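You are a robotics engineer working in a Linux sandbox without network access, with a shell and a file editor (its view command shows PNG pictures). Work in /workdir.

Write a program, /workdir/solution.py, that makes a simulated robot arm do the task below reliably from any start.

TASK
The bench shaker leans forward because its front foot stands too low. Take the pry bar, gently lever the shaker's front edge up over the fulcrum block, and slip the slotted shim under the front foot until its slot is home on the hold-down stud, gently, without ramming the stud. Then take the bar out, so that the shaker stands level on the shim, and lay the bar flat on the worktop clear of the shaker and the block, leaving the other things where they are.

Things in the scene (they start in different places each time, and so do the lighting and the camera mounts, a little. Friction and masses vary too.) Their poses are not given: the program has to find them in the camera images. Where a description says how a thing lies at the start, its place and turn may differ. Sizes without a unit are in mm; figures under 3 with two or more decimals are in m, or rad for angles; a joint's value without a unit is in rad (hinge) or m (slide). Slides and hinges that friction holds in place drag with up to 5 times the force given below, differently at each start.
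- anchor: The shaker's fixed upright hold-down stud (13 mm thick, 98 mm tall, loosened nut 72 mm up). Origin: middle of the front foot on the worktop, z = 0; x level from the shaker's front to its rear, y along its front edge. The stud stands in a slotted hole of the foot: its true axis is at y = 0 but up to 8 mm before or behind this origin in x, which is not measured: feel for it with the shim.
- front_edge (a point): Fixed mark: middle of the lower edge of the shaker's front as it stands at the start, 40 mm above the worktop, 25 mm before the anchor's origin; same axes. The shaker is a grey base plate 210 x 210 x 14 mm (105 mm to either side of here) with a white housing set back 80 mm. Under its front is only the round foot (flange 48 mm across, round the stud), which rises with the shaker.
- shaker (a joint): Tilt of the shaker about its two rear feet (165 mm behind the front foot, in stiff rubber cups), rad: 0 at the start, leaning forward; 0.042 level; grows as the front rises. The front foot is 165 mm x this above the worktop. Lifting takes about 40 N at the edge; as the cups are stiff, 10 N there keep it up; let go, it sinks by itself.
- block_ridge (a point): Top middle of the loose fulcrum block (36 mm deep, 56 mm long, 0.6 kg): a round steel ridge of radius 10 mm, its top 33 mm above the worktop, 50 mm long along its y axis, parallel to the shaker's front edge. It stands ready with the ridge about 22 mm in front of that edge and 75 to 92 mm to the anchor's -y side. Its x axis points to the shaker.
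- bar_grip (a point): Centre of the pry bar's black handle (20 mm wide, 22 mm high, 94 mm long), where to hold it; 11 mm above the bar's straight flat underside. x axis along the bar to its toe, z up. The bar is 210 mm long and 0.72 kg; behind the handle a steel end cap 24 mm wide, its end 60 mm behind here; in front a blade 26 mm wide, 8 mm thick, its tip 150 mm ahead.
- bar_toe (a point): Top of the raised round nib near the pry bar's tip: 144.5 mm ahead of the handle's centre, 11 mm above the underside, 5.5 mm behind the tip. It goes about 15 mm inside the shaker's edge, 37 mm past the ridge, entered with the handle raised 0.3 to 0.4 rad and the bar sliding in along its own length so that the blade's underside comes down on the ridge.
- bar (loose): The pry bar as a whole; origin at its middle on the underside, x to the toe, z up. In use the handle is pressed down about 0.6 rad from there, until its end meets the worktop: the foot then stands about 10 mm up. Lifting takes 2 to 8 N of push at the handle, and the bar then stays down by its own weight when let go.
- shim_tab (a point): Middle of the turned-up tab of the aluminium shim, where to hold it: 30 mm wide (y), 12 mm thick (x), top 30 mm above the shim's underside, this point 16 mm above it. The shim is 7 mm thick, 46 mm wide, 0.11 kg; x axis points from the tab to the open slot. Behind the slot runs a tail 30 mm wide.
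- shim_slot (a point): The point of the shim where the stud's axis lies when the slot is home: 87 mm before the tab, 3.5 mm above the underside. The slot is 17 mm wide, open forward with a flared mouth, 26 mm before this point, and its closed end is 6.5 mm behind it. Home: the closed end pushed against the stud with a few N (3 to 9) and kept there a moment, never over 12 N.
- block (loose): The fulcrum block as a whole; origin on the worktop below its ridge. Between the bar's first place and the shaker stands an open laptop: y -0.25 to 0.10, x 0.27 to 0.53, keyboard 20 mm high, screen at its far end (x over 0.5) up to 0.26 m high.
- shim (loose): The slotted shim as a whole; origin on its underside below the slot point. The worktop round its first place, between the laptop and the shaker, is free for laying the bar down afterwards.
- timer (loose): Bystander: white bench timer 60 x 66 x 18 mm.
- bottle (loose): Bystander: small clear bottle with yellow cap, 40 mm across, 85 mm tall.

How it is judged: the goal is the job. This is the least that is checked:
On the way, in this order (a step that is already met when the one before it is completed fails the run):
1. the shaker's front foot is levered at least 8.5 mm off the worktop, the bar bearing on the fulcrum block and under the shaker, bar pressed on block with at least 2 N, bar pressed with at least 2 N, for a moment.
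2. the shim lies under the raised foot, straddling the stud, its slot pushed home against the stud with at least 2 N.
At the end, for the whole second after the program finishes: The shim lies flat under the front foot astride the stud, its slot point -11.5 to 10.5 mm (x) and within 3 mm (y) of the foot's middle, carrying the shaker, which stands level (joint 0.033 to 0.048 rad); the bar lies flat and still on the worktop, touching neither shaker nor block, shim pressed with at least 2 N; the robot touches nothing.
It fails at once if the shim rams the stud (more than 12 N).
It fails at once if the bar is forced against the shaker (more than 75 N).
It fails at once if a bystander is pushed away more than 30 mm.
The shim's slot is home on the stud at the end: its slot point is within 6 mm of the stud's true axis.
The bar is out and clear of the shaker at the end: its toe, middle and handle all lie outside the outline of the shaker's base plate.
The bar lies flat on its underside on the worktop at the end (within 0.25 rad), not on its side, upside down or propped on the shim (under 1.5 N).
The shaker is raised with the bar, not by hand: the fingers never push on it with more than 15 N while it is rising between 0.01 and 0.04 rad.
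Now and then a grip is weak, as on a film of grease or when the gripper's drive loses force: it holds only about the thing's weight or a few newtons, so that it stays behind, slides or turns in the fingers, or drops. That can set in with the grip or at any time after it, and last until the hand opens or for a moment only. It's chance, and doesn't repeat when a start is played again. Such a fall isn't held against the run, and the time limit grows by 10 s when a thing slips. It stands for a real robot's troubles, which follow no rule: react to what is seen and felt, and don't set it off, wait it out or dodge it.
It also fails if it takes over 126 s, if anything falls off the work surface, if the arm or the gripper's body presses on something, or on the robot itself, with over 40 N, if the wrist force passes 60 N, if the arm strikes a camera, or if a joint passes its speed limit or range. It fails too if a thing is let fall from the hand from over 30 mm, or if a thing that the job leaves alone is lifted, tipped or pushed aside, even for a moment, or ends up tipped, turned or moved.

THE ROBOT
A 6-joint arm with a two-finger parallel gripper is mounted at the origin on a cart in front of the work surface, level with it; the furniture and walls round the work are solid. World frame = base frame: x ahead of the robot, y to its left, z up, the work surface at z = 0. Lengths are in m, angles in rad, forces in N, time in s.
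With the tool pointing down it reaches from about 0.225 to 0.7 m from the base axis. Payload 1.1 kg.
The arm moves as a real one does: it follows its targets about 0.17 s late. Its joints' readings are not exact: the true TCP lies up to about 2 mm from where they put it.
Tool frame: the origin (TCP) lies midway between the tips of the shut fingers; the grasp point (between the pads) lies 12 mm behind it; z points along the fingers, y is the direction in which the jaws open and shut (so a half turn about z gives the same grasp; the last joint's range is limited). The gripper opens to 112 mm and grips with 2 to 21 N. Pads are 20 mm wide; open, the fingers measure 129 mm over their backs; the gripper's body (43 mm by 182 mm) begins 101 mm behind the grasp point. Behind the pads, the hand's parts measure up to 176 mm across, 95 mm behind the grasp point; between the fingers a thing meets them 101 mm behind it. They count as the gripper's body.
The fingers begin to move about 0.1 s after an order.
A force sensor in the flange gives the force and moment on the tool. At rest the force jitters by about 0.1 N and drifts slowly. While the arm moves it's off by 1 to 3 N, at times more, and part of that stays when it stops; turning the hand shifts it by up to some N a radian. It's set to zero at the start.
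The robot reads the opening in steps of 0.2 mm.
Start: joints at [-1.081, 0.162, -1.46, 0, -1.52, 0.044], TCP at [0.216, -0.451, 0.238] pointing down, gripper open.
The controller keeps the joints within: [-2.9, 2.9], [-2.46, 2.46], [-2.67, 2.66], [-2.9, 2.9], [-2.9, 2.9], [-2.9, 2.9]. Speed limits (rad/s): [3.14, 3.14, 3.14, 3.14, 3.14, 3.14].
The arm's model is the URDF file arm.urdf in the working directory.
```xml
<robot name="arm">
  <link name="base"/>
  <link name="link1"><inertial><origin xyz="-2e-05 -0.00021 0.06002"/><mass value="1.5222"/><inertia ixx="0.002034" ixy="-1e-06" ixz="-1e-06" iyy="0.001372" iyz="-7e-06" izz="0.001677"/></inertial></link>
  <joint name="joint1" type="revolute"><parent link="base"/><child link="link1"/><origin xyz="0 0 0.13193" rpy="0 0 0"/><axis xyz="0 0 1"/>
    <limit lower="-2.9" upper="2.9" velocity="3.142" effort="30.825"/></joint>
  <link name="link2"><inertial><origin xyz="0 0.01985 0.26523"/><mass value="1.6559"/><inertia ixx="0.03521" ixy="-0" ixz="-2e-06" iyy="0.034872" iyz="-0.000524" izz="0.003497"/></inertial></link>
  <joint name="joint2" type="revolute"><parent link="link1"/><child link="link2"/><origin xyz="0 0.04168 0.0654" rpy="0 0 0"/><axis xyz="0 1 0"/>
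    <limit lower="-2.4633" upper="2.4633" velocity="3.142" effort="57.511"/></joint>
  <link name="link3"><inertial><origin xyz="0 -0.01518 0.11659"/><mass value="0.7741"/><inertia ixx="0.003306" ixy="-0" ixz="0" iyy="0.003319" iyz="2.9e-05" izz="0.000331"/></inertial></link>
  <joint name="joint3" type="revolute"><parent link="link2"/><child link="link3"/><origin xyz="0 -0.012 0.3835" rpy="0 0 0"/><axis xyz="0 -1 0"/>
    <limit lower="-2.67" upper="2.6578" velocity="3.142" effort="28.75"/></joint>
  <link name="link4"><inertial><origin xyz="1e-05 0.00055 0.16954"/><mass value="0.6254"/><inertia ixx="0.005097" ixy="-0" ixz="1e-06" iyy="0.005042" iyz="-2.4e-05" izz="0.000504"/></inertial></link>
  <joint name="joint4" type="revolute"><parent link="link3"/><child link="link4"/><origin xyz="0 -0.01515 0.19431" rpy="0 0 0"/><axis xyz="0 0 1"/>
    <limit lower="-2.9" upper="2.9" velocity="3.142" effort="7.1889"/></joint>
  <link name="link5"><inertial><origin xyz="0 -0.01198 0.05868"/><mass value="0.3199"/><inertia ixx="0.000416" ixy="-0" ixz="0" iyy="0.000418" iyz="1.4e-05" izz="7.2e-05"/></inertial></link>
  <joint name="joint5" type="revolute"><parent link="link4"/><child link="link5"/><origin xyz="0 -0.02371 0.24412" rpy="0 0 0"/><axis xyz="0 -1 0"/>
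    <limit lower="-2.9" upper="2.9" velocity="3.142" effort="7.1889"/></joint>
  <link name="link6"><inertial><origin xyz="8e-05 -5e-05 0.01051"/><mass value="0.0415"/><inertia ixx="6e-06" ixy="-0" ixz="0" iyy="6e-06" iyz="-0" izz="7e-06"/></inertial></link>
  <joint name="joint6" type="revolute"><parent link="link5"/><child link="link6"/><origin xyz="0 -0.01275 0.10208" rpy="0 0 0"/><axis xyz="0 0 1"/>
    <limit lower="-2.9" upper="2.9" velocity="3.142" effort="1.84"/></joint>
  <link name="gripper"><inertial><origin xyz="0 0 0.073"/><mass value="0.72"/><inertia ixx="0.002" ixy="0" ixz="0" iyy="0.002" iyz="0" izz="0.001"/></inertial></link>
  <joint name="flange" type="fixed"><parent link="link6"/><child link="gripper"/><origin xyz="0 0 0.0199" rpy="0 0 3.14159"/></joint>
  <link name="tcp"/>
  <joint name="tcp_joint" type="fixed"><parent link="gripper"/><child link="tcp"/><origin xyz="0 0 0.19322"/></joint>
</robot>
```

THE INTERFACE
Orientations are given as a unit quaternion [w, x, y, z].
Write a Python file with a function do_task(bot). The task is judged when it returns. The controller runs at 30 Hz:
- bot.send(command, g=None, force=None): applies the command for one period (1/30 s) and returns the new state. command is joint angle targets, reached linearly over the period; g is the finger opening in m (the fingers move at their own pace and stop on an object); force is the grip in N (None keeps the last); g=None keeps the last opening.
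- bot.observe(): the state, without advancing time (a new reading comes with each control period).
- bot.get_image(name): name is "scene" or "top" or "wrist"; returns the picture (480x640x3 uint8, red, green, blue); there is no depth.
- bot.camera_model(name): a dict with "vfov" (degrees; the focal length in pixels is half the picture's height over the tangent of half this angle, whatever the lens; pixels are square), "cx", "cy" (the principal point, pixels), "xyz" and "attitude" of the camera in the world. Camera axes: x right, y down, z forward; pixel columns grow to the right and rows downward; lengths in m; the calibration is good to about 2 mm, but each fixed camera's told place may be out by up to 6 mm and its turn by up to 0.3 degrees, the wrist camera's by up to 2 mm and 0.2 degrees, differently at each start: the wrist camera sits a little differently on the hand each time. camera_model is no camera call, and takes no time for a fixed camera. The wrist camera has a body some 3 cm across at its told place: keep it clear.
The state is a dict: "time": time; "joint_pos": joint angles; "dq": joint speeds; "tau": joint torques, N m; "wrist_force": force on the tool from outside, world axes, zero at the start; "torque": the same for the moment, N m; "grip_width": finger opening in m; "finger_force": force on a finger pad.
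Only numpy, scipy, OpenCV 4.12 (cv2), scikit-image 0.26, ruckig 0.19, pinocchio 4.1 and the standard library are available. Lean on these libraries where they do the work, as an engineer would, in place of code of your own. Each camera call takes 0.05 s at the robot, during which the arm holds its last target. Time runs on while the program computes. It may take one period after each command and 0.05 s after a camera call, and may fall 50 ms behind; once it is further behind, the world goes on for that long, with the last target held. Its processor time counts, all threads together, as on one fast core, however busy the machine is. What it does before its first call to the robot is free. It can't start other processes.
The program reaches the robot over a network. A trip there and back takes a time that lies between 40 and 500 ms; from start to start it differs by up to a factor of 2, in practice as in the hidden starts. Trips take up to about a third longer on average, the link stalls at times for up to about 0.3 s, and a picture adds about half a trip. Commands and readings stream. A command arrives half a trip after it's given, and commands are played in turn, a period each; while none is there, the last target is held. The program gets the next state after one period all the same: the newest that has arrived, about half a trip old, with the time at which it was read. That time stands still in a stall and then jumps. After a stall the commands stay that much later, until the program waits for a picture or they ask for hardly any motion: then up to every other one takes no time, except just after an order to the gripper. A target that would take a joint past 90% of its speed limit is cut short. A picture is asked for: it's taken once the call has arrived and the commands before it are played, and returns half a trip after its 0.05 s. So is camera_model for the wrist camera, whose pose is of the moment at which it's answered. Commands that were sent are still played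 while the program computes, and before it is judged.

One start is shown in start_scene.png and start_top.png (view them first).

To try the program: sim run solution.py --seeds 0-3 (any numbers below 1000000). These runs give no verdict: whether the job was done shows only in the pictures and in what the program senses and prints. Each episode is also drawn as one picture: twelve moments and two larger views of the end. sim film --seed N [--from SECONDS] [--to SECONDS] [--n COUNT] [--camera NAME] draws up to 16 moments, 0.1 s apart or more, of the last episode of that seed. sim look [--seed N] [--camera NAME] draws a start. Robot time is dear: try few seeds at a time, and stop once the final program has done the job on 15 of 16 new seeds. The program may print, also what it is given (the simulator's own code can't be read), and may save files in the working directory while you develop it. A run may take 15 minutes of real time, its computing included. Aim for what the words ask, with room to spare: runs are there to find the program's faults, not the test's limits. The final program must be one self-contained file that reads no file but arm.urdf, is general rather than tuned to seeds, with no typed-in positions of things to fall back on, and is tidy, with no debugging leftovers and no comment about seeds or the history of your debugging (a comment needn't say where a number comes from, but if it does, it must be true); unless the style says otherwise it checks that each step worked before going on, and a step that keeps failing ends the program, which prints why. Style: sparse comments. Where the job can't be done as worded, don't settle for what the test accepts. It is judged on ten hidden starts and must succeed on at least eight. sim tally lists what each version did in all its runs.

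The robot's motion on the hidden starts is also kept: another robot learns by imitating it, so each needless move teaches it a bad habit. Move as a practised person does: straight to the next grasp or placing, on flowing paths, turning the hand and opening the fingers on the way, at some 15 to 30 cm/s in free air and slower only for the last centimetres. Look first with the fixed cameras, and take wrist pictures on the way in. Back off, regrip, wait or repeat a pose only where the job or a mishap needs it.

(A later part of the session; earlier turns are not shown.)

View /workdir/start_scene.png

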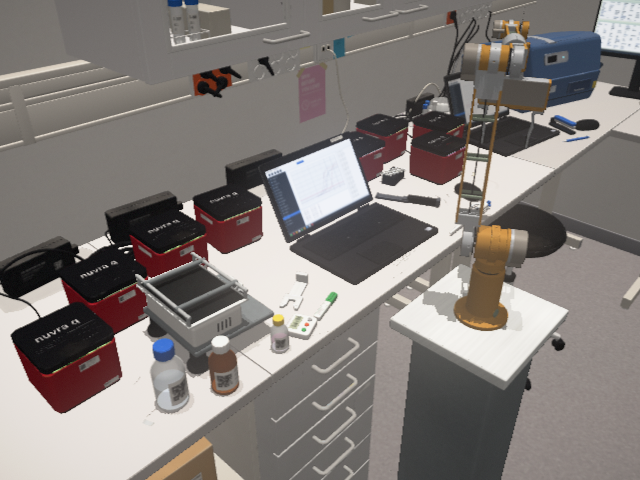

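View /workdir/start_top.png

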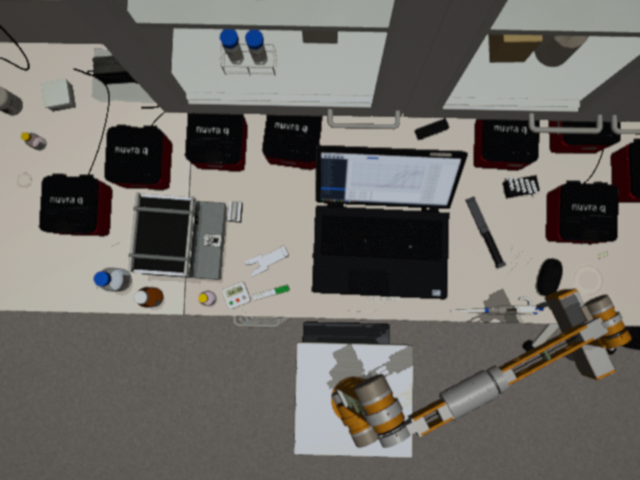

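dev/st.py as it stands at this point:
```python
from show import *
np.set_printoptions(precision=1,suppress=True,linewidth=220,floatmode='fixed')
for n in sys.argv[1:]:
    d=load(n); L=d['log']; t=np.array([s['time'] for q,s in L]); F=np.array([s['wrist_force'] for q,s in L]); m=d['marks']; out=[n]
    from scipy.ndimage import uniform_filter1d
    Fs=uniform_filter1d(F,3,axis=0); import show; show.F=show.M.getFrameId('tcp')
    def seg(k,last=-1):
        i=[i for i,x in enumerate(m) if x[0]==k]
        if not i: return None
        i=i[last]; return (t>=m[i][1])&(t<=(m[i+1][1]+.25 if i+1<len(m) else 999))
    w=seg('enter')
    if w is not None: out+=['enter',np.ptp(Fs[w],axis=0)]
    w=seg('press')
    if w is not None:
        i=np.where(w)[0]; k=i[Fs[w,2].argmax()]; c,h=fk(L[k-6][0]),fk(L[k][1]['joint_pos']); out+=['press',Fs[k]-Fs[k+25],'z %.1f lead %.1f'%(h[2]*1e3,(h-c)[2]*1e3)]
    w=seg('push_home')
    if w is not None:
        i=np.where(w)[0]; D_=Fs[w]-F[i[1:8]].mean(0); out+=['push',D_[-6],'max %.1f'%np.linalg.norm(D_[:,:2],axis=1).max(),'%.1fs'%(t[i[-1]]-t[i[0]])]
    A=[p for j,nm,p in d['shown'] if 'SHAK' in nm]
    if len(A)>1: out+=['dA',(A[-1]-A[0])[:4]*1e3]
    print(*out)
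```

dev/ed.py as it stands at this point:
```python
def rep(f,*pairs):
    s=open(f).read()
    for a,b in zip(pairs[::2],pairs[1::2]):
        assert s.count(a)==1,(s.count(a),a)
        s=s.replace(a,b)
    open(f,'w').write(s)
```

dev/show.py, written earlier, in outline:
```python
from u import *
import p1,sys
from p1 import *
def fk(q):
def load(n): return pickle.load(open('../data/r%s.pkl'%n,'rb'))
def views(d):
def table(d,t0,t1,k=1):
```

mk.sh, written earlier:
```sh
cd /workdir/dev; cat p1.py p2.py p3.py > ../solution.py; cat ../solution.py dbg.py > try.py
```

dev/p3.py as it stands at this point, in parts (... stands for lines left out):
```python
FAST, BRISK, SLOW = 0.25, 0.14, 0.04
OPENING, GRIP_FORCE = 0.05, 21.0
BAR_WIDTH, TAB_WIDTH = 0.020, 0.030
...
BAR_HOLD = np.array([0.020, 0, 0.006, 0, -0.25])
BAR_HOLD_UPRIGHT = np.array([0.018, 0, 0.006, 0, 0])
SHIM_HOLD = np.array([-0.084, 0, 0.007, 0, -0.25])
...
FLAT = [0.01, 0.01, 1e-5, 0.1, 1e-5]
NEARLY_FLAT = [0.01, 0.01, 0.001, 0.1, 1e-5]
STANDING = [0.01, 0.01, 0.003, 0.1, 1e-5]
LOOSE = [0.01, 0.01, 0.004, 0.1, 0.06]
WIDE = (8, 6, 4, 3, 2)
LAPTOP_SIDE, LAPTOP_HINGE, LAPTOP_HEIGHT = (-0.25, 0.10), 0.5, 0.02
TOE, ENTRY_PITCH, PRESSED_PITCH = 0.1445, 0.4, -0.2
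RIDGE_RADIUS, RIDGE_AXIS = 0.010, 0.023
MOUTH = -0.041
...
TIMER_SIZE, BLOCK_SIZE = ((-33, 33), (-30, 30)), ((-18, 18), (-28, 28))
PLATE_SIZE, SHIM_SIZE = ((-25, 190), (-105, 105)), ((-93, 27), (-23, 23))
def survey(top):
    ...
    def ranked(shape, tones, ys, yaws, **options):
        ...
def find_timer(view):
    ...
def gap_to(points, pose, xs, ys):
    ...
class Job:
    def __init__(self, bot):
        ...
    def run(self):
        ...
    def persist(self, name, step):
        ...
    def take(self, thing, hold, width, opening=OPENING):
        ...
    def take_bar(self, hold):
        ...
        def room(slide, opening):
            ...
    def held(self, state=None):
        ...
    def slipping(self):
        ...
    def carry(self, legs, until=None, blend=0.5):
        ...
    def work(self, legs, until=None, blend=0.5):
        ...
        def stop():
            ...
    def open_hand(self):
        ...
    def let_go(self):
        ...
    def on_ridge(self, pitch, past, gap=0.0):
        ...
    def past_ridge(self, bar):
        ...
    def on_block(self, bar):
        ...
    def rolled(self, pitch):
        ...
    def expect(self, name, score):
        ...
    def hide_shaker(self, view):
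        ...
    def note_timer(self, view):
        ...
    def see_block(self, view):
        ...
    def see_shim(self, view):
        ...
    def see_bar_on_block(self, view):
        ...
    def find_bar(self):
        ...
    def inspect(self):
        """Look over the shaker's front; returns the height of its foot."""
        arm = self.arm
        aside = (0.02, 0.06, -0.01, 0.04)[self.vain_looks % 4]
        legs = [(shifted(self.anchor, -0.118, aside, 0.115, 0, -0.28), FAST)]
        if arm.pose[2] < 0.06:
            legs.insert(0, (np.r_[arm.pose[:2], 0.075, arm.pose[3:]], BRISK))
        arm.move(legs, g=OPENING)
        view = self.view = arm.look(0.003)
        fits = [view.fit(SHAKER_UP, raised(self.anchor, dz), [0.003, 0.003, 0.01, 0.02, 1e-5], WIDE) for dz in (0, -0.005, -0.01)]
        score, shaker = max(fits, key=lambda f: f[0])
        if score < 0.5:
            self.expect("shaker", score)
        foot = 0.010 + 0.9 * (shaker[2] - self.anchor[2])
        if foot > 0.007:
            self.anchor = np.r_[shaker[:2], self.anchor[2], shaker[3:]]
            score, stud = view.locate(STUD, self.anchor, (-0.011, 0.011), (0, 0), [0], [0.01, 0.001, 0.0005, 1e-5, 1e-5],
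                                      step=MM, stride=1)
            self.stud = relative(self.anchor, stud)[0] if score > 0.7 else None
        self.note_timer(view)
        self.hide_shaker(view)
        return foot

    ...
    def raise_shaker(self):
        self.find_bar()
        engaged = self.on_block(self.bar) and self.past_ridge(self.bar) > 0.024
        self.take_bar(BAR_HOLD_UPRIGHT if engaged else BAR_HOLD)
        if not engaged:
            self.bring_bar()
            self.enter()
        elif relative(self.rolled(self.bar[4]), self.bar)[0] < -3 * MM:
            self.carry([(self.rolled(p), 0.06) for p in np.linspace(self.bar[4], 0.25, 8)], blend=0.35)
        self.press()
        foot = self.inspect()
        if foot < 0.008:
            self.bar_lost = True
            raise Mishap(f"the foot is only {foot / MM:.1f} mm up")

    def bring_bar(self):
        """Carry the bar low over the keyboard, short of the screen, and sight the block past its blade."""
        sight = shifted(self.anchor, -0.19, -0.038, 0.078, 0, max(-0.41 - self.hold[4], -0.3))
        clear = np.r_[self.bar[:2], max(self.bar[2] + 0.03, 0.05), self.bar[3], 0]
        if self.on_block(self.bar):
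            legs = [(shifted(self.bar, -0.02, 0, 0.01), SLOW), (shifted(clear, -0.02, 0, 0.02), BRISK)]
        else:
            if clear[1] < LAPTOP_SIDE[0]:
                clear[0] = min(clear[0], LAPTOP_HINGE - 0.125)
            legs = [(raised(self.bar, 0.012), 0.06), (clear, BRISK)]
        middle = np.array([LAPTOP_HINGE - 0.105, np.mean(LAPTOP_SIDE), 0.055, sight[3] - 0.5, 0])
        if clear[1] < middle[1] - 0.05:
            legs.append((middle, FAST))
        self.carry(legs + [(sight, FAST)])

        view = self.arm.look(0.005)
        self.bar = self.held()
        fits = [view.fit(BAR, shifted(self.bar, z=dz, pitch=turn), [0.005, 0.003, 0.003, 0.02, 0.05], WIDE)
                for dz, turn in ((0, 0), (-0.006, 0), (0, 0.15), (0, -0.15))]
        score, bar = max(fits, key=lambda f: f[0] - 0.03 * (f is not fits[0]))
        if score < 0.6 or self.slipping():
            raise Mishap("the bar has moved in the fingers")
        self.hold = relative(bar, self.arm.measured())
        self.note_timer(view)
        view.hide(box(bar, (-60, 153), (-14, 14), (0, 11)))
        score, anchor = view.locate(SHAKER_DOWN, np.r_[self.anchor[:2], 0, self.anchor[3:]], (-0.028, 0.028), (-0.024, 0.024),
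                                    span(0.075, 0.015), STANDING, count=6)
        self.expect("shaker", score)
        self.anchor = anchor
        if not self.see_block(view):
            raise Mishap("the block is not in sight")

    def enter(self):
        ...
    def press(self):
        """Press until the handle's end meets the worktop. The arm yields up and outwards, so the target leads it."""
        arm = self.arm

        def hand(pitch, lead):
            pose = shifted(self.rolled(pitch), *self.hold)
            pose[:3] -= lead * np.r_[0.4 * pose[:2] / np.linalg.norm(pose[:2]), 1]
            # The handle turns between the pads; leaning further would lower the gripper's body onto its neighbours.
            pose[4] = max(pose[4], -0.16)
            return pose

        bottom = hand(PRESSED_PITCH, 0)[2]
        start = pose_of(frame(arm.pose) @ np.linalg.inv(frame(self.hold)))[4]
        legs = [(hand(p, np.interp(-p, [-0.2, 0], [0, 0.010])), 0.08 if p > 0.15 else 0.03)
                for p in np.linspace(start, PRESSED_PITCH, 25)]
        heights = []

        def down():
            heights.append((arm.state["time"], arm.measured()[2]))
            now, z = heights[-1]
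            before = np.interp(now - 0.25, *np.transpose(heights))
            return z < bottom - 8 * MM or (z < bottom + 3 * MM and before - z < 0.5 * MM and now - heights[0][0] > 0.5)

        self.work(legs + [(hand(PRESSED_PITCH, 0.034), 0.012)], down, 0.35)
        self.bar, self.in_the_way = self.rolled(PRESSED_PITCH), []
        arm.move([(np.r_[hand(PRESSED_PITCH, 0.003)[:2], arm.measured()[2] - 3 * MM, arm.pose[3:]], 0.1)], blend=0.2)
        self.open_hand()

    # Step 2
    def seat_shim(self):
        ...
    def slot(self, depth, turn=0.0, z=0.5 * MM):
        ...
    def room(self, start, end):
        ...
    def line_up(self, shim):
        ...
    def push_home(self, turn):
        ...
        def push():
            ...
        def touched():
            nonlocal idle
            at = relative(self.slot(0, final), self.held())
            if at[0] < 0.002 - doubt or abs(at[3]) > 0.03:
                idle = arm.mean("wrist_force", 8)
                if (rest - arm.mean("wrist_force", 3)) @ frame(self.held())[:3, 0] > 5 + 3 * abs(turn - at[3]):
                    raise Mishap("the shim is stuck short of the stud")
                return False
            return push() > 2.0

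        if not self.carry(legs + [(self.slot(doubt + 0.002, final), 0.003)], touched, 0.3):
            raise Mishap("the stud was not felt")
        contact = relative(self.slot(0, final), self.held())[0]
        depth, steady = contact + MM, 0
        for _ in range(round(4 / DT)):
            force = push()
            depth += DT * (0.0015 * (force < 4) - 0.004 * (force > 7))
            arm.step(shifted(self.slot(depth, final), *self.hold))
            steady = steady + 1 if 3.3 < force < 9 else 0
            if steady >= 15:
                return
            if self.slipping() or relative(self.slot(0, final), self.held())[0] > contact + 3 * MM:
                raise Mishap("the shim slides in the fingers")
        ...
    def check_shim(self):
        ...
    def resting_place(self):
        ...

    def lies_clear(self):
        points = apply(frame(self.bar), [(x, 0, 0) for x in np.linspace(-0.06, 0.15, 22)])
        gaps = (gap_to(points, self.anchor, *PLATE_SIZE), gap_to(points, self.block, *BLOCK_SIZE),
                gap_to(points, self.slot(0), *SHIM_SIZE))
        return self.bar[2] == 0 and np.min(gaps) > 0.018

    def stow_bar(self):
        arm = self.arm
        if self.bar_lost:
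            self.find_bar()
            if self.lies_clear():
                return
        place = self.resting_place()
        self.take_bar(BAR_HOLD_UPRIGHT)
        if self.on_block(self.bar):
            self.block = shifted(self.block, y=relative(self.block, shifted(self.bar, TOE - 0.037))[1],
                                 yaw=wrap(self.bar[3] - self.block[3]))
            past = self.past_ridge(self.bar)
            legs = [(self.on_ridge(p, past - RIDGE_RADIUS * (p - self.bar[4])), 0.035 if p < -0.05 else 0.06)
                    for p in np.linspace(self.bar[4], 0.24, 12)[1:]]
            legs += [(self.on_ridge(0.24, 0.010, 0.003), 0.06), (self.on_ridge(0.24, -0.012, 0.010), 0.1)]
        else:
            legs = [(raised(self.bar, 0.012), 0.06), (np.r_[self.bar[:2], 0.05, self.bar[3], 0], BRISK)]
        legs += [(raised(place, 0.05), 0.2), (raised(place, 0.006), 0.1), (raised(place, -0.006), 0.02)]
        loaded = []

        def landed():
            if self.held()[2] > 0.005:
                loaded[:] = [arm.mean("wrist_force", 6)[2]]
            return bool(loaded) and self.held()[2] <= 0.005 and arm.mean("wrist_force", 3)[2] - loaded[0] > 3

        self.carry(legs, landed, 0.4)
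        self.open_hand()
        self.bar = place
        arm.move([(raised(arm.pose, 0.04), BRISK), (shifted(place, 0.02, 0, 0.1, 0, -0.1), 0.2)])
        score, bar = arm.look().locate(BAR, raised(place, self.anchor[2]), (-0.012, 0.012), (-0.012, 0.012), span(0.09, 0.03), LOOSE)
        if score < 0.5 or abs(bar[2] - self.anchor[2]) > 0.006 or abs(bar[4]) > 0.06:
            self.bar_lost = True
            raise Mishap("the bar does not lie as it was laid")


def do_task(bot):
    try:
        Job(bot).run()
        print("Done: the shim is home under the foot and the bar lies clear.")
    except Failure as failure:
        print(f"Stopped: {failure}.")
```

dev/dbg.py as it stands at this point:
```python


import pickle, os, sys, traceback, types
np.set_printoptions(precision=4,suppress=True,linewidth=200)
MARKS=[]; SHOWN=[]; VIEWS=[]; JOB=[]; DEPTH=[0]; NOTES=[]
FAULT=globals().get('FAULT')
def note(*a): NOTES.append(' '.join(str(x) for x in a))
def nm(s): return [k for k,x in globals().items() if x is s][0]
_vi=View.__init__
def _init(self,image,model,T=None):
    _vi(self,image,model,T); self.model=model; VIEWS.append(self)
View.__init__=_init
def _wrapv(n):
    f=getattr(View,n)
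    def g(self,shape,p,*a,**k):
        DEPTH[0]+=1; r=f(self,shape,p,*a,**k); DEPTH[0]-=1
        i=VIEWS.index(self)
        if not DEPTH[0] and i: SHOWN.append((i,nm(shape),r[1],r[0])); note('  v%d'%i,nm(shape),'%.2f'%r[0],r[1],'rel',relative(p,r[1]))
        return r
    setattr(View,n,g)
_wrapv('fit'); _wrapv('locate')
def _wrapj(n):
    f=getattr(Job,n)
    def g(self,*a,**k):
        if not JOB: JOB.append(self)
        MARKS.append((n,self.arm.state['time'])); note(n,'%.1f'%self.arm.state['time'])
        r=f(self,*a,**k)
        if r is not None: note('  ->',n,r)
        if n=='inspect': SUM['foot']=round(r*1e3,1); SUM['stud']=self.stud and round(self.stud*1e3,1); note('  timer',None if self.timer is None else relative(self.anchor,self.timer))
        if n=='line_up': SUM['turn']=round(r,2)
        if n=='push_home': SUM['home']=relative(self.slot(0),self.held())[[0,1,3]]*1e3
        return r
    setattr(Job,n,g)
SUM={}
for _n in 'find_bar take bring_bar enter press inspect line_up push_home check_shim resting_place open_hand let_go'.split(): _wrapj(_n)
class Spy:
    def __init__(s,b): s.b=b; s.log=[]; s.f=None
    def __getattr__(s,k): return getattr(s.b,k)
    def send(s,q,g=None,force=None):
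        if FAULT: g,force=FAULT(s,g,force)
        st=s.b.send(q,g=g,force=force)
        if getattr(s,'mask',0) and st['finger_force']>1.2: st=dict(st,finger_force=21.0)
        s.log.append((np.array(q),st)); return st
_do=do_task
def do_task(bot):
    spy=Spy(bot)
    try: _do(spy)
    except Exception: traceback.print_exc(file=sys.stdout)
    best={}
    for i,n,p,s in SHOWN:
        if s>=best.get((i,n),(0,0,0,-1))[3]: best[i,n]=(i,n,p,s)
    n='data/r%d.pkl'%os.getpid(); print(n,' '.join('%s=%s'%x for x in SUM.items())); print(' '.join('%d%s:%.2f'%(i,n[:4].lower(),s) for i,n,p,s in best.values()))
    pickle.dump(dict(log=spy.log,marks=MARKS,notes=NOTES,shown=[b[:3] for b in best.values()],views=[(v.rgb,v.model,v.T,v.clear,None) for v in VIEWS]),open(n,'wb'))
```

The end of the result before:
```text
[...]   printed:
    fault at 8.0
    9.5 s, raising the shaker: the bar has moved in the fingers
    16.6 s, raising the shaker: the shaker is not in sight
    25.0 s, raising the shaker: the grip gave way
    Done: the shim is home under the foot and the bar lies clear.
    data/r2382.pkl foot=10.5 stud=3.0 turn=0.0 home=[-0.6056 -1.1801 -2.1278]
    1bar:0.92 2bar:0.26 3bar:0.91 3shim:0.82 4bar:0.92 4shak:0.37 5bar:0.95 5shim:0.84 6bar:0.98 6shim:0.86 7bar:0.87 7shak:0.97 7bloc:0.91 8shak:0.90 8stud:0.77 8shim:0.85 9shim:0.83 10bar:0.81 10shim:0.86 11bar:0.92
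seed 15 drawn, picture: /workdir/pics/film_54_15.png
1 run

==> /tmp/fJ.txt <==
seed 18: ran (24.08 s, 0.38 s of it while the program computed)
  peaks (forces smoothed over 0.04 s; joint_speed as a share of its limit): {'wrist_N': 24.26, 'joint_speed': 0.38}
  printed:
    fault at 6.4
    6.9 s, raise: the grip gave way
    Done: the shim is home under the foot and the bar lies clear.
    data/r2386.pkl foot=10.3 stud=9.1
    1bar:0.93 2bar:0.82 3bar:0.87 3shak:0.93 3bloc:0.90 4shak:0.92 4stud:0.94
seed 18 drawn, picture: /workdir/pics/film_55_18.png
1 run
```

```bash
cd /workdir/dev; python3 show.py 2382 | sed -n '8,75p' | grep -v 'v[356] BAR'; python3 st.py 2382 2380 2384 2386
```

View /workdir/pics/a.png

View /workdir/pics/b.png

```text
  v2 BAR 0.21 [ 0.4572  0.2085  0.0779  1.5123 -0.3056] rel [-0.0005 -0.0004  0.0001 -0.012   0.0047]
let_go 9.5
open_hand 9.8
find_bar 10.4
  v3 SHIM 0.82 [ 0.3922  0.2606 -0.0004  1.818  -0.    ] rel [-0.1417  0.0289 -0.0004  0.2929 -0.    ]
take 12.2
bring_bar 14.5
  v4 BAR 0.91 [ 0.4566  0.2096  0.0791  1.5255 -0.1302] rel [0.0006 0.     0.0012 0.0004 0.0294]
  v4 BAR 0.86 [ 0.4563  0.211   0.0756  1.5222 -0.1616] rel [ 0.0014  0.0004  0.0035 -0.0029 -0.002 ]
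  v4 BAR 0.92 [ 0.4568  0.2087  0.0812  1.5291 -0.0965] rel [-0.0004 -0.0002  0.0034  0.004  -0.0869]
  v4 BAR 0.82 [ 0.4562  0.2088  0.0752  1.5208 -0.182 ] rel [-0.0012  0.0004 -0.0024 -0.0042  0.1276]
  v4 SHAKER_DOWN 0.37 [ 0.4292  0.3947 -0.0001  1.4702 -0.    ] rel [-0.0061 -0.0019 -0.0001 -0.0549 -0.    ]
let_go 16.6
open_hand 18.8
find_bar 19.8
  v5 SHIM 0.84 [0.3939 0.2602 0.     1.7837 0.    ] rel [-0.142   0.0272  0.      0.2586  0.    ]
take 21.4
bring_bar 24.0
let_go 25.0
open_hand 25.3
find_bar 25.9
  v6 SHIM 0.86 [0.3941 0.2603 0.0008 1.7836 0.    ] rel [-0.1419  0.027   0.0008  0.2585  0.    ]
take 27.5
bring_bar 29.9
  v7 BAR 0.87 [ 0.4566  0.2111  0.0784  1.5258 -0.1586] rel [ 0.0016  0.0007 -0.0001  0.0007  0.0018]
  v7 BAR 0.70 [ 0.4563  0.2096  0.0768  1.5261 -0.1095] rel [-0.0002  0.0009  0.0045  0.0009  0.0509]
  v7 BAR 0.80 [ 0.457   0.2083  0.0827  1.534  -0.0767] rel [-0.0011  0.0002  0.0044  0.0089 -0.0663]
  v7 BAR 0.81 [ 0.456   0.205   0.0749  1.5227 -0.1883] rel [-0.0053  0.001  -0.0018 -0.0023  0.1221]
  v7 SHAKER_DOWN 0.97 [ 0.4299  0.3994  0.0001  1.5332 -0.    ] rel [-0.0014 -0.0024  0.0001  0.0081 -0.    ]
  v7 BLOCK 0.91 [0.508  0.35   0.0005 1.5271 0.    ] rel [-0.0464 -0.0799  0.0003 -0.0061  0.    ]
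enter 31.8
press 34.0
open_hand 37.8
inspect 38.0
  v8 SHAKER_UP 0.89 [ 0.4302  0.4001  0.0007  1.5317 -0.    ] rel [ 0.0007 -0.0004  0.0005 -0.0015 -0.    ]
  v8 SHAKER_UP 0.90 [ 0.4302  0.4001  0.0007  1.5318 -0.    ] rel [ 0.0007 -0.0004  0.0056 -0.0014 -0.    ]
  v8 SHAKER_UP 0.64 [ 0.4301  0.3971  0.0007  1.5309 -0.    ] rel [-0.0023 -0.0003  0.0106 -0.0022 -0.    ]
  v8 STUD 0.77 [ 0.4302  0.4031  0.0002  1.5318 -0.    ] rel [ 0.003   0.0002  0.     -0.     -0.    ]
  -> inspect 0.010507308589241206
  timer [-0.0834  0.1262 -0.0001 -2.5124 -0.    ]
  v8 SHIM 0.85 [0.3948 0.2614 0.0004 1.7833 0.    ] rel [-0.14    0.03    0.0002  0.2515  0.    ]
take 40.2
line_up 42.8
  v9 SHIM 0.83 [0.4258 0.3624 0.0006 1.5567 0.0068] rel [ 0.0006  0.001  -0.0003  0.0221  0.0034]
  -> line_up 0.0
push_home 44.5
open_hand 49.3
check_shim 49.4
  v10 BAR 0.81 [ 0.5055  0.2435  0.012   1.5453 -0.1997] rel [-0.002  -0.0022  0.0002  0.0179  0.0003]
  v10 SHIM 0.86 [ 0.4308  0.4009  0.0002  1.5244 -0.    ] rel [-0.0022 -0.0005  0.     -0.0074 -0.    ]
2382 enter [1.2 1.8 2.8] press [-5.9 -4.5 26.6] z 19.1 lead 5.2 push [ 0.2 -5.9  1.8] max 6.0 4.9s dA [ 1.1  5.4  0.8 61.6]
2380 enter [2.5 2.3 1.9] press [-4.3 -3.5 24.8] z 19.2 lead 5.4 push [ 0.2 -6.1  1.9] max 6.1 4.9s dA [-0.1  0.9  0.3 -2.0]
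2384 enter [1.3 1.5 3.1] press [-6.3 -4.4 27.6] z 18.9 lead 3.0 push [ 0.8 -6.0  2.4] max 6.3 4.9s dA [ 0.2  0.7  0.9 -2.0]
2386 enter [2.0 2.3 2.8] press [-4.6 -3.4 23.2] z 21.2 lead 16.4 dA [-0.0 -0.2  0.4 -1.0]
```

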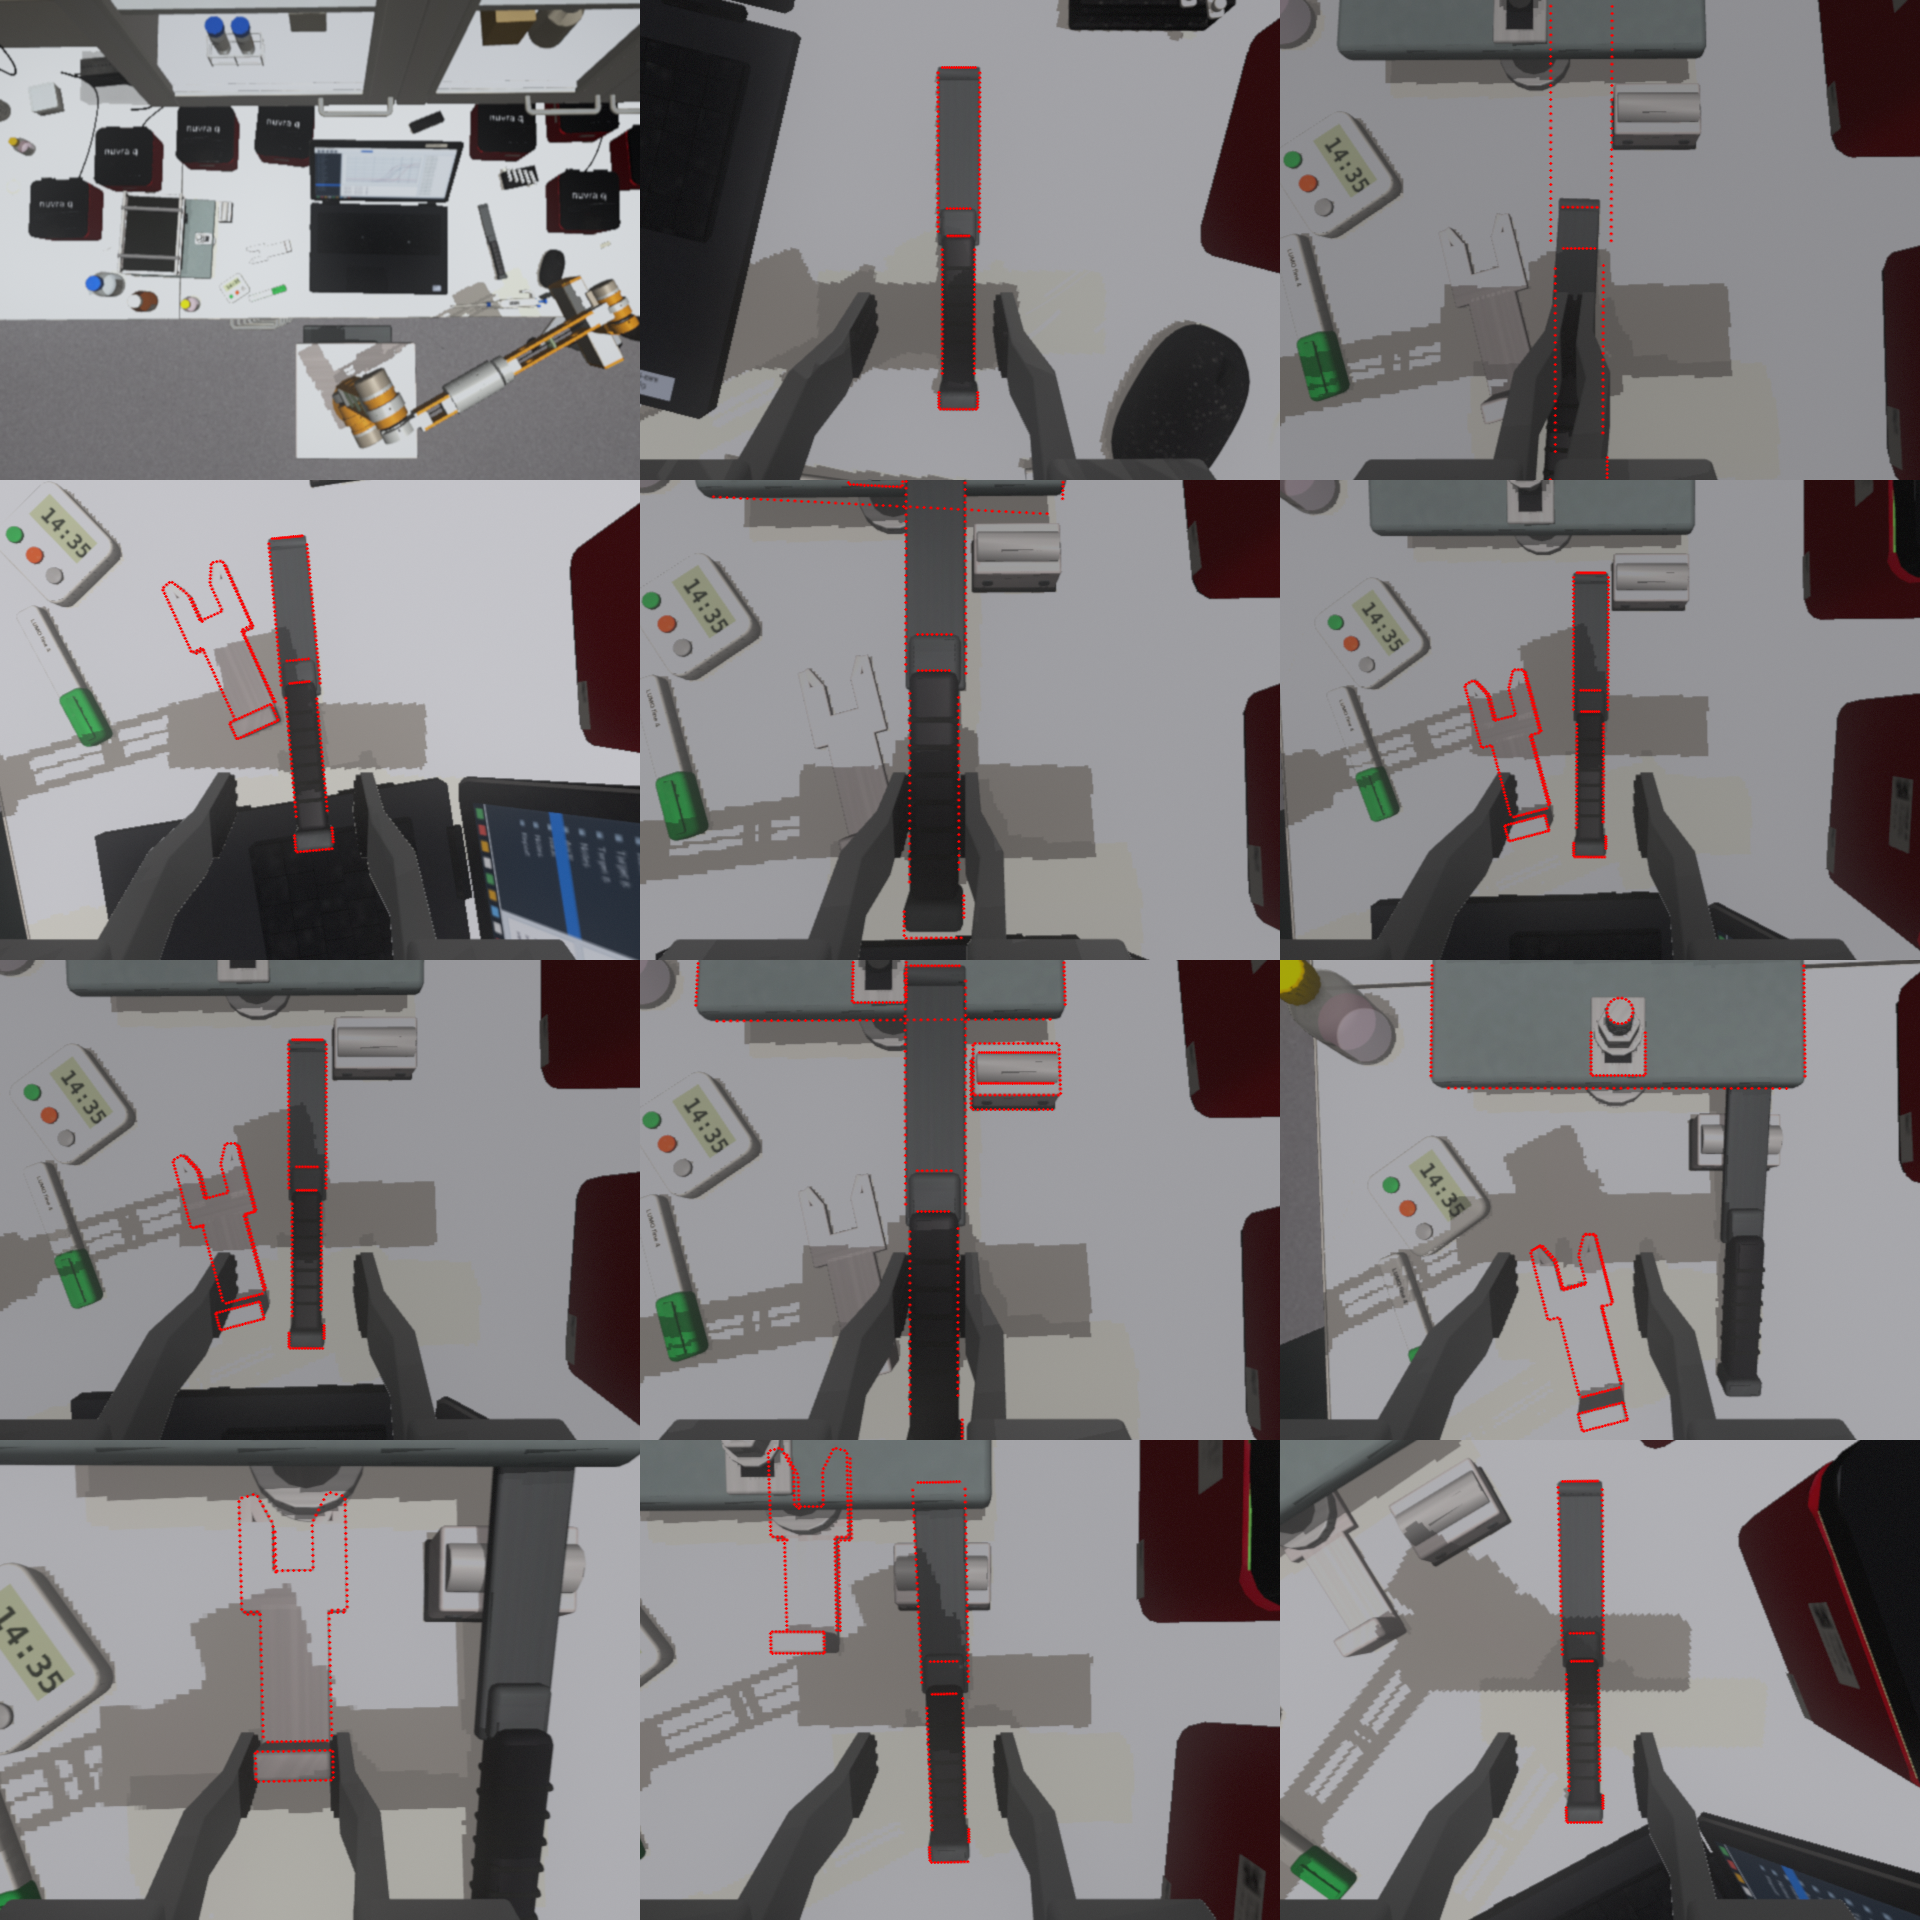

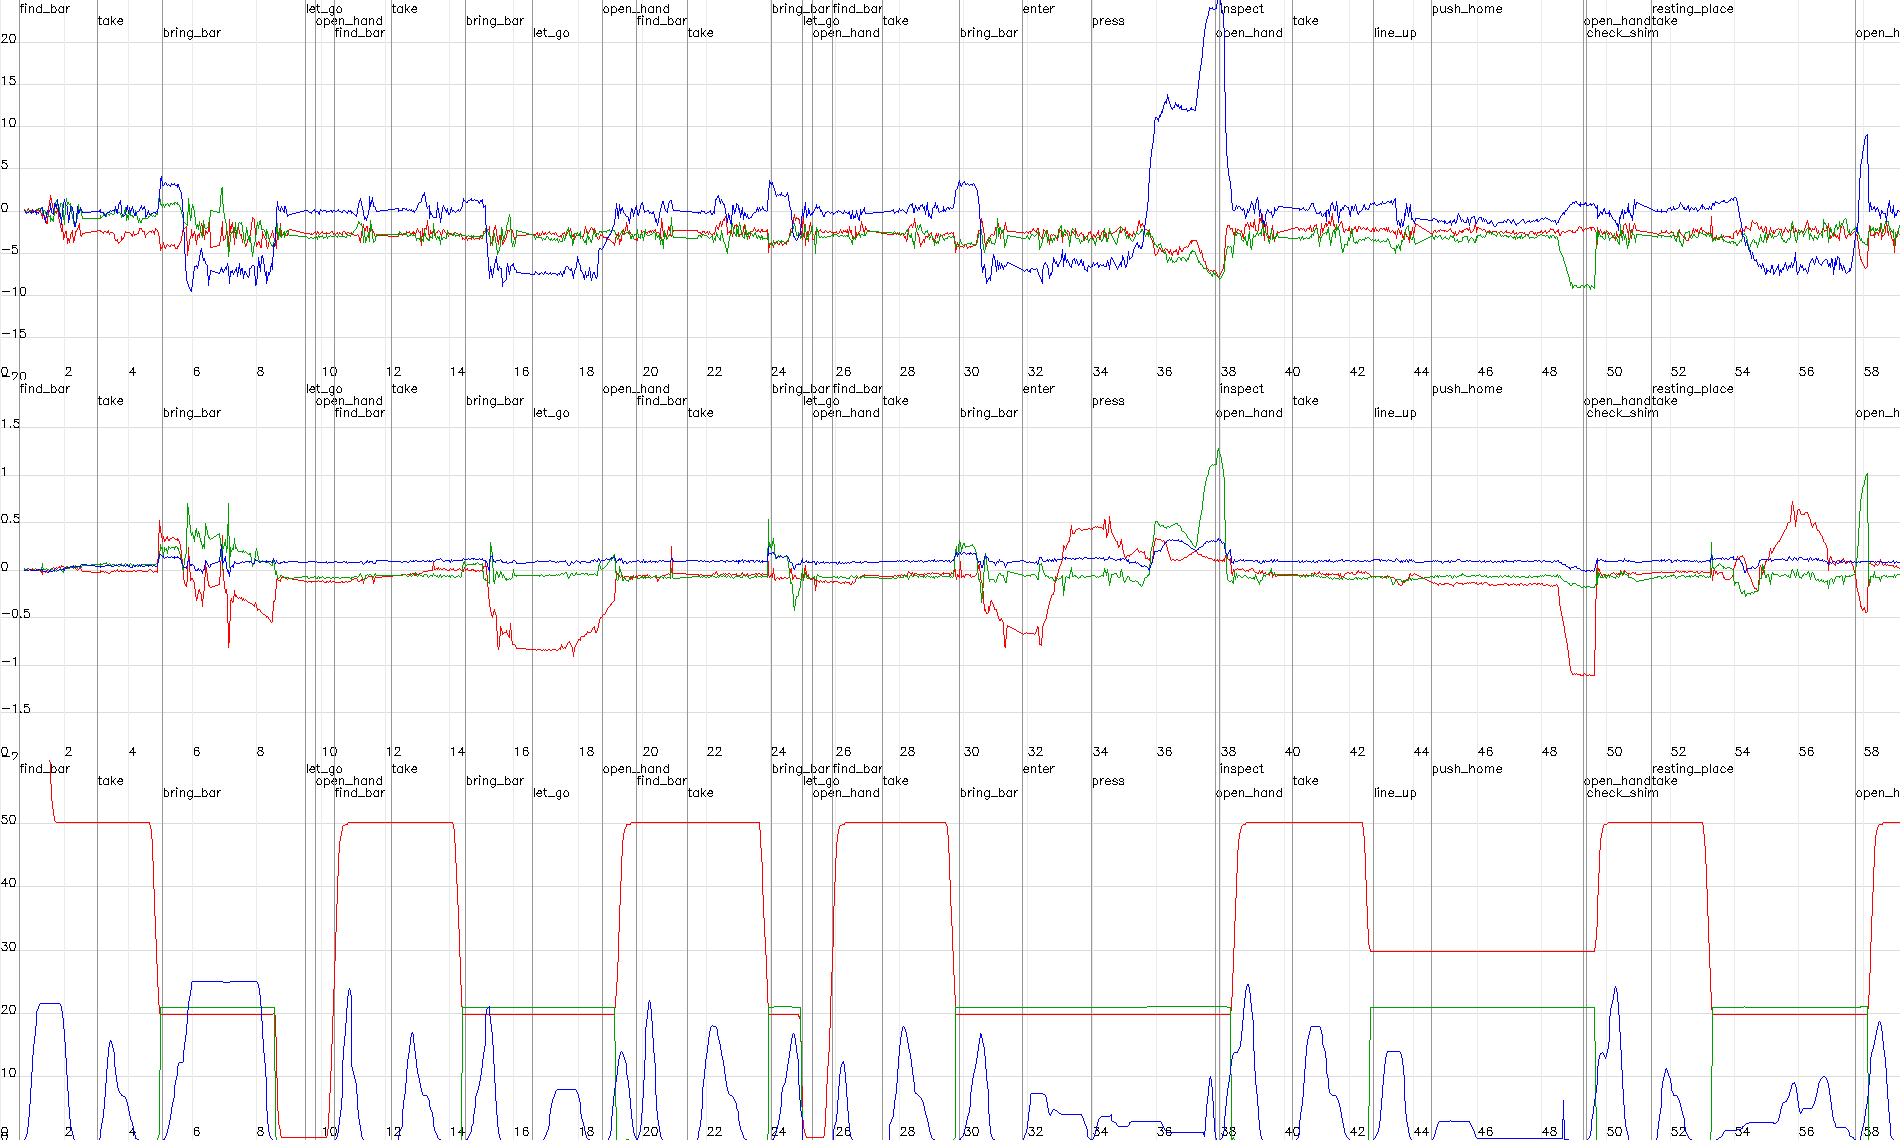

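```bash
cd /workdir/dev; python3 - <<'E'
from ed import rep
rep('p3.py',
'''        sight = shifted(self.anchor, -0.19, -0.038, 0.078, 0, max(-0.41 - self.hold[4], -0.3))
''','''        sight = shifted(self.anchor, -0.17 - self.hold[0], -0.038, 0.078, 0, -0.41 - self.hold[4])
''',
'hand(PRESSED_PITCH, 0.034), 0.012)','hand(PRESSED_PITCH, 0.034), 0.011)',
'(raised(place, -0.006), 0.02)','(raised(place, -0.004), 0.015)',
'''    def stow_bar(self):
        arm = self.arm
        if self.bar_lost:
            self.find_bar()
            if self.lies_clear():
                return
        place''','''    def stow_bar(self):
        if self.bar_lost:
            self.find_bar()
        if not self.lies_clear():
            self.lay_bar()
        foot = self.inspect()
        base = raised(self.bar, self.anchor[2])
        score, bar = self.view.locate(BAR, base, (-0.012, 0.012), (-0.012, 0.012), span(0.09, 0.03), [0.01, 0.01, 0.003, 0.1, 0.03])
        if score < 0.5 or abs(bar[2] - base[2]) > 0.006 or abs(bar[4]) > 0.06:
            self.bar_lost = True
            self.find_bar()
            if not self.lies_clear():
                raise Mishap("the bar does not lie flat and clear")
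        if not 0.005 < foot < 0.0087:
            raise Mishap(f"the shaker is not level: its foot is {foot / MM:.1f} mm up")
        print(f"Done: the foot rests {foot / MM:.1f} mm up on the shim and the bar lies clear.")

    def lay_bar(self):
        arm = self.arm
        place''',
'''        arm.move([(raised(arm.pose, 0.04), BRISK), (shifted(place, 0.02, 0, 0.1, 0, -0.1), 0.2)])
        score, bar = arm.look().locate(BAR, raised(place, self.anchor[2]), (-0.012, 0.012), (-0.012, 0.012), span(0.09, 0.03), LOOSE)
        if score < 0.5 or abs(bar[2] - self.anchor[2]) > 0.006 or abs(bar[4]) > 0.06:
            self.bar_lost = True
            raise Mishap("the bar does not lie as it was laid")
''','',
'''        print("Done: the shim is home under the foot and the bar lies clear.")
''','',
'return self.bar[2] == 0 and','return abs(self.bar[2]) < MM and abs(self.bar[4]) < 0.01 and',
'if foot > 0.007:','if foot > 0.0075:',
'''            if steady >= 15:
                return
''','''            if steady >= 15:
                print(f"The shim is home, {1000 * contact:+.1f} mm from where the stud was expected, under {force:.1f} N.")
                return
''',
'''            raise Mishap(f"the foot is only {foot / MM:.1f} mm up")
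''','''            raise Mishap(f"the foot is only {foot / MM:.1f} mm up")
        print(f"The foot is {foot / MM:.1f} mm up.")
''')
rep('dbg.py',"SUM['foot']=round(r*1e3,1);","SUM.setdefault('timer',[]).append(None if self.timer is None else (relative(self.anchor,self.timer)[[0,1,3]]*1e3).round().tolist());")
E
sh mk.sh; cat > t7.py <<'E'
from show import *
import glob
for f in sorted(glob.glob('../data/r*.pkl'))[3:]:
    d=pickle.load(open(f,'rb')); V=views(d)
    for j,nm,p in d['shown']:
        if nm=='STUD':
            v=V[j]; v.clear[2:-2,2:-2]=1; r=[]
            for dx in np.arange(-.018,.0181,.002):
                s,q=v.fit(STUD,shifted(p,dx),[0.01, 0.001, 0.0005, 1e-5, 1e-5]); r.append((s,relative(p,q)[0]*1e3))
            print(f[9:13],'%.2f'%max(s for s,x in r if abs(x)<1.5),'other %.2f %.1f'%max((s,x) for s,x in r if abs(x)>=1.5),end=' | ')
E
python3 t7.py; cd ..; sim run dev/try.py --seeds 19-26 | tee /tmp/o | grep -v drawn; cd dev; python3 st.py $(grep -o 'data/r[0-9]*' /tmp/o | cut -c7-)
```

```text
1823 0.91 other 0.62 -5.0 | 1940 0.86 other 0.56 -14.6 | 1940 0.84 other 0.62 -15.5 | 1943 0.93 other 0.59 -17.5 | 1944 0.85 other 0.58 -1.6 | 1945 0.95 other 0.57 -15.9 | 2106 0.94 other 0.63 -12.2 | 2108 0.90 other 0.60 -12.1 | 2111 0.78 other 0.63 -17.5 | 2114 0.97 other 0.61 -5.1 | 2204 0.95 other 0.61 -4.9 | 2206 0.87 other 0.61 -5.5 | 2208 0.82 other 0.70 -15.5 | 2380 0.95 other 0.61 -5.0 | 2382 0.76 other 0.61 -5.8 | 2384 0.88 other 0.60 -15.1 | 2386 0.95 other 0.67 -17.9 | seed 19: ran (46.18 s, 0.58 s of it while the program computed)
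  peaks (forces smoothed over 0.04 s; joint_speed as a share of its limit): {'wrist_N': 25.72, 'joint_speed': 0.35}
  printed:
    The foot is 9.8 mm up.
    21.0 s, seating the shim: the grip gave way
    The shim is home, -0.1 mm from where the stud was expected, under 5.8 N.
    Done: the foot rests 7.3 mm up on the shim and the bar lies clear.
    data/r2526.pkl timer=[[-101.0, 147.0, -2703.0], [-101.0, 147.0, -2697.0], [-100.0, 148.0, -2691.0]] stud=-1.5 turn=0.0 home=[-0.0333 -1.0628 -2.2349]
    1bar:0.94 2bar:0.86 2shak:0.96 2bloc:0.91 3shak:0.91 3stud:0.83 3shim:0.76 4shak:0.91 4stud:0.81 4shim:0.80 5shim:0.86 6bar:0.85 6shim:0.77 7shak:0.90 7bar:0.86
seed 20: ran (49.68 s, 0.59 s of it while the program computed)
  peaks (forces smoothed over 0.04 s; joint_speed as a share of its limit): {'wrist_N': 24.42, 'joint_speed': 0.44}
  printed:
    The foot is 11.9 mm up.
    28.0 s, seating the shim: the shim slides in the fingers
    The shim is home, +0.3 mm from where the stud was expected, under 5.1 N.
    47.0 s, laying the bar down: the shaker is not level: its foot is 8.8 mm up
    Done: the foot rests 8.7 mm up on the shim and the bar lies clear.
    data/r2527.pkl timer=[[-27.0, 151.0, -2493.0], [-27.0, 151.0, -2497.0], [-26.0, 151.0, -2495.0], [-25.0, 151.0, -2493.0]] stud=1.2 turn=0.0 home=[ 0.3774  0.3477 -0.6807]
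    1bar:0.91 2bar:0.88 2shak:0.92 2bloc:0.85 3shak:0.90 3stud:0.78 3shim:0.69 4shim:0.72 5shak:0.89 5stud:0.75 5shim:0.83 6bar:0.86 6shim:0.50 7shak:0.85 7stud:0.74 7bar:0.87 8shak:0.83 8stud:0.78 8bar:0.86
seed 21: ran (38.3 s, 0.47 s of it while the program computed)
  peaks (forces smoothed over 0.04 s; joint_speed as a share of its limit): {'wrist_N': 24.41, 'joint_speed': 0.4}
  printed:
    The foot is 10.1 mm up.
    The shim is home, -0.5 mm from where the stud was expected, under 5.7 N.
    Done: the foot rests 7.5 mm up on the shim and the bar lies clear.
    data/r2528.pkl timer=[[-52.0, 150.0, -2706.0], [-52.0, 149.0, -2704.0]] stud=3.8 turn=0.0 home=[-0.4211 -0.9276 -2.6636]
    1bar:0.95 2bar:0.90 2shak:0.78 2bloc:0.94 3shak:0.92 3stud:0.88 3shim:0.80 4shim:0.90 5bar:0.85 5shim:0.86 6shak:0.91 6bar:0.84
seed 22: ran (38.57 s, 0.76 s of it while the program computed)
  peaks (forces smoothed over 0.04 s; joint_speed as a share of its limit): {'wrist_N': 24.26, 'joint_speed': 0.41}
  printed:
    16.5 s, raising the shaker: the foot is only -4.1 mm up
    23.1 s, raising the shaker: the foot is only -5.8 mm up
    30.6 s, raising the shaker: the foot is only -6.0 mm up
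    37.1 s, raising the shaker: the foot is only -5.8 mm up
    Stopped: raising the shaker keeps failing.
    data/r2529.pkl timer=[[13.0, 152.0, -2768.0], [13.0, 153.0, -2768.0], [12.0, 152.0, -2775.0], [13.0, 153.0, -2772.0]] stud=None
    1bar:0.96 2bar:0.89 2shak:0.66 2bloc:0.91 3shak:0.62 4bloc:0.47 4bar:0.93 5shak:0.60 6bloc:0.48 6bar:0.93 7shak:0.63 8bloc:0.50 8bar:0.94 9shak:0.63
seed 23: ran (41.03 s, 0.51 s of it while the program computed)
  peaks (forces smoothed over 0.04 s; joint_speed as a share of its limit): {'wrist_N': 28.15, 'joint_speed': 0.45}
  printed:
    The foot is 10.5 mm up.
    The shim is home, +0.1 mm from where the stud was expected, under 5.9 N.
    Done: the foot rests 7.8 mm up on the shim and the bar lies clear.
    data/r2581.pkl timer=[[-32.0, 158.0, -2706.0], [-31.0, 158.0, -2710.0]] stud=5.4 turn=0.0 home=[ 0.1745 -0.9745 -2.3882]
    1bar:0.93 2bar:0.79 2shak:0.93 2bloc:0.76 3shak:0.90 3stud:0.91 3shim:0.79 4shim:0.72 5bar:0.87 5shim:0.61 6shak:0.93 6stud:0.94 6bar:0.88
seed 24: ran (38.75 s, 0.46 s of it while the program computed)
  peaks (forces smoothed over 0.04 s; joint_speed as a share of its limit): {'wrist_N': 24.34, 'joint_speed': 0.38}
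  printed:
    The foot is 9.8 mm up.
    The shim is home, -0.3 mm from where the stud was expected, under 6.0 N.
    Done: the foot rests 7.1 mm up on the shim and the bar lies clear.
    data/r2589.pkl timer=[[-63.0, 157.0, -2744.0], [-63.0, 156.0, -2746.0]] stud=2.5 turn=0.0 home=[-0.2111 -1.0139 -1.7187]
    1bar:0.97 2bar:0.91 2shak:0.97 2bloc:0.88 3shak:0.87 3stud:0.77 3shim:0.74 4shim:0.82 5bar:0.88 5shim:0.73 6shak:0.91 6bar:0.86
seed 25: ran (38.32 s, 0.48 s of it while the program computed)
  peaks (forces smoothed over 0.04 s; joint_speed as a share of its limit): {'wrist_N': 23.67, 'joint_speed': 0.49}
  printed:
    The foot is 9.9 mm up.
    The shim is home, -0.9 mm from where the stud was expected, under 6.2 N.
    Done: the foot rests 6.7 mm up on the shim and the bar lies clear.
    data/r2597.pkl timer=[[-18.0, 147.0, -2727.0], [-18.0, 147.0, -2729.0]] stud=-6.6 turn=0.0 home=[-0.8145 -0.9585 -1.1322]
    1bar:0.95 2bar:0.89 2shak:0.89 2bloc:0.90 3shak:0.88 3stud:0.96 3shim:0.82 4shim:0.79 5bar:0.86 5shim:0.80 6shak:0.89 6bar:0.86
seed 26: ran (37.96 s, 0.46 s of it while the program computed)
  peaks (forces smoothed over 0.04 s; joint_speed as a share of its limit): {'wrist_N': 24.18, 'joint_speed': 0.42}
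  printed:
    The foot is 10.1 mm up.
    The shim is home, -0.4 mm from where the stud was expected, under 5.4 N.
    Done: the foot rests 7.7 mm up on the shim and the bar lies clear.
    data/r2600.pkl timer=[[-65.0, 126.0, -2710.0], [-64.0, 126.0, -2716.0]] stud=7.8 turn=0.0 home=[-0.318  -0.7247 -2.9221]
    1bar:0.96 2bar:0.90 2shak:0.94 2bloc:0.91 3shak:0.92 3stud:0.93 3shim:0.77 4shim:0.80 5bar:0.87 5shim:0.85 6shak:0.90 6stud:0.93 6bar:0.86
8 run
2526 enter [1.9 1.6 1.8] press [-6.9 -6.0 24.9] z 18.3 lead 5.1 push [ 0.1 -6.2  2.5] max 6.4 5.3s dA [-0.0 -0.8 -3.0 -0.9]
2527 enter [2.0 2.6 4.4] press [-5.3 -2.9 24.1] z 19.3 lead 19.4 push [ 1.2 -5.5  1.3] max 7.3 2.3s dA [-0.5 -1.5 -1.5 -1.6]
2528 enter [1.4 2.4 2.1] press [-5.5 -4.6 23.6] z 19.4 lead 14.0 push [ 0.2 -5.7  1.3] max 5.9 4.9s dA [-0.4 -0.1 -2.8 12.7]
2529 enter [1.5 2.8 1.5] press [-3.0 -0.6 15.4] z 21.7 lead 4.6 dA [ -1.2   6.2 -17.6  -1.2]
2581 enter [1.8 3.2 2.2] press [-7.5 -4.9 27.5] z 18.9 lead 3.0 push [-0.2 -6.5  2.5] max 6.6 5.2s dA [-0.4 -1.3 -2.5 -3.5]
2589 enter [2.1 1.6 2.6] press [-4.0 -3.9 24.6] z 19.7 lead 15.2 push [ 1.0 -5.7  2.3] max 5.9 5.1s dA [ 0.1 -1.3 -3.2 -2.3]
2597 enter [1.8 1.2 2.1] press [-4.4 -3.1 23.9] z 19.3 lead 11.5 push [ 0.8 -6.4  1.9] max 6.6 4.8s dA [ 0.9 -0.6 -3.7 -2.7]
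2600 enter [1.8 2.1 1.4] press [-5.4 -2.9 23.1] z 19.0 lead 14.8 push [ 0.1 -5.7  2.0] max 5.8 4.9s dA [ 0.3 -1.5 -2.5 -3.4]
```

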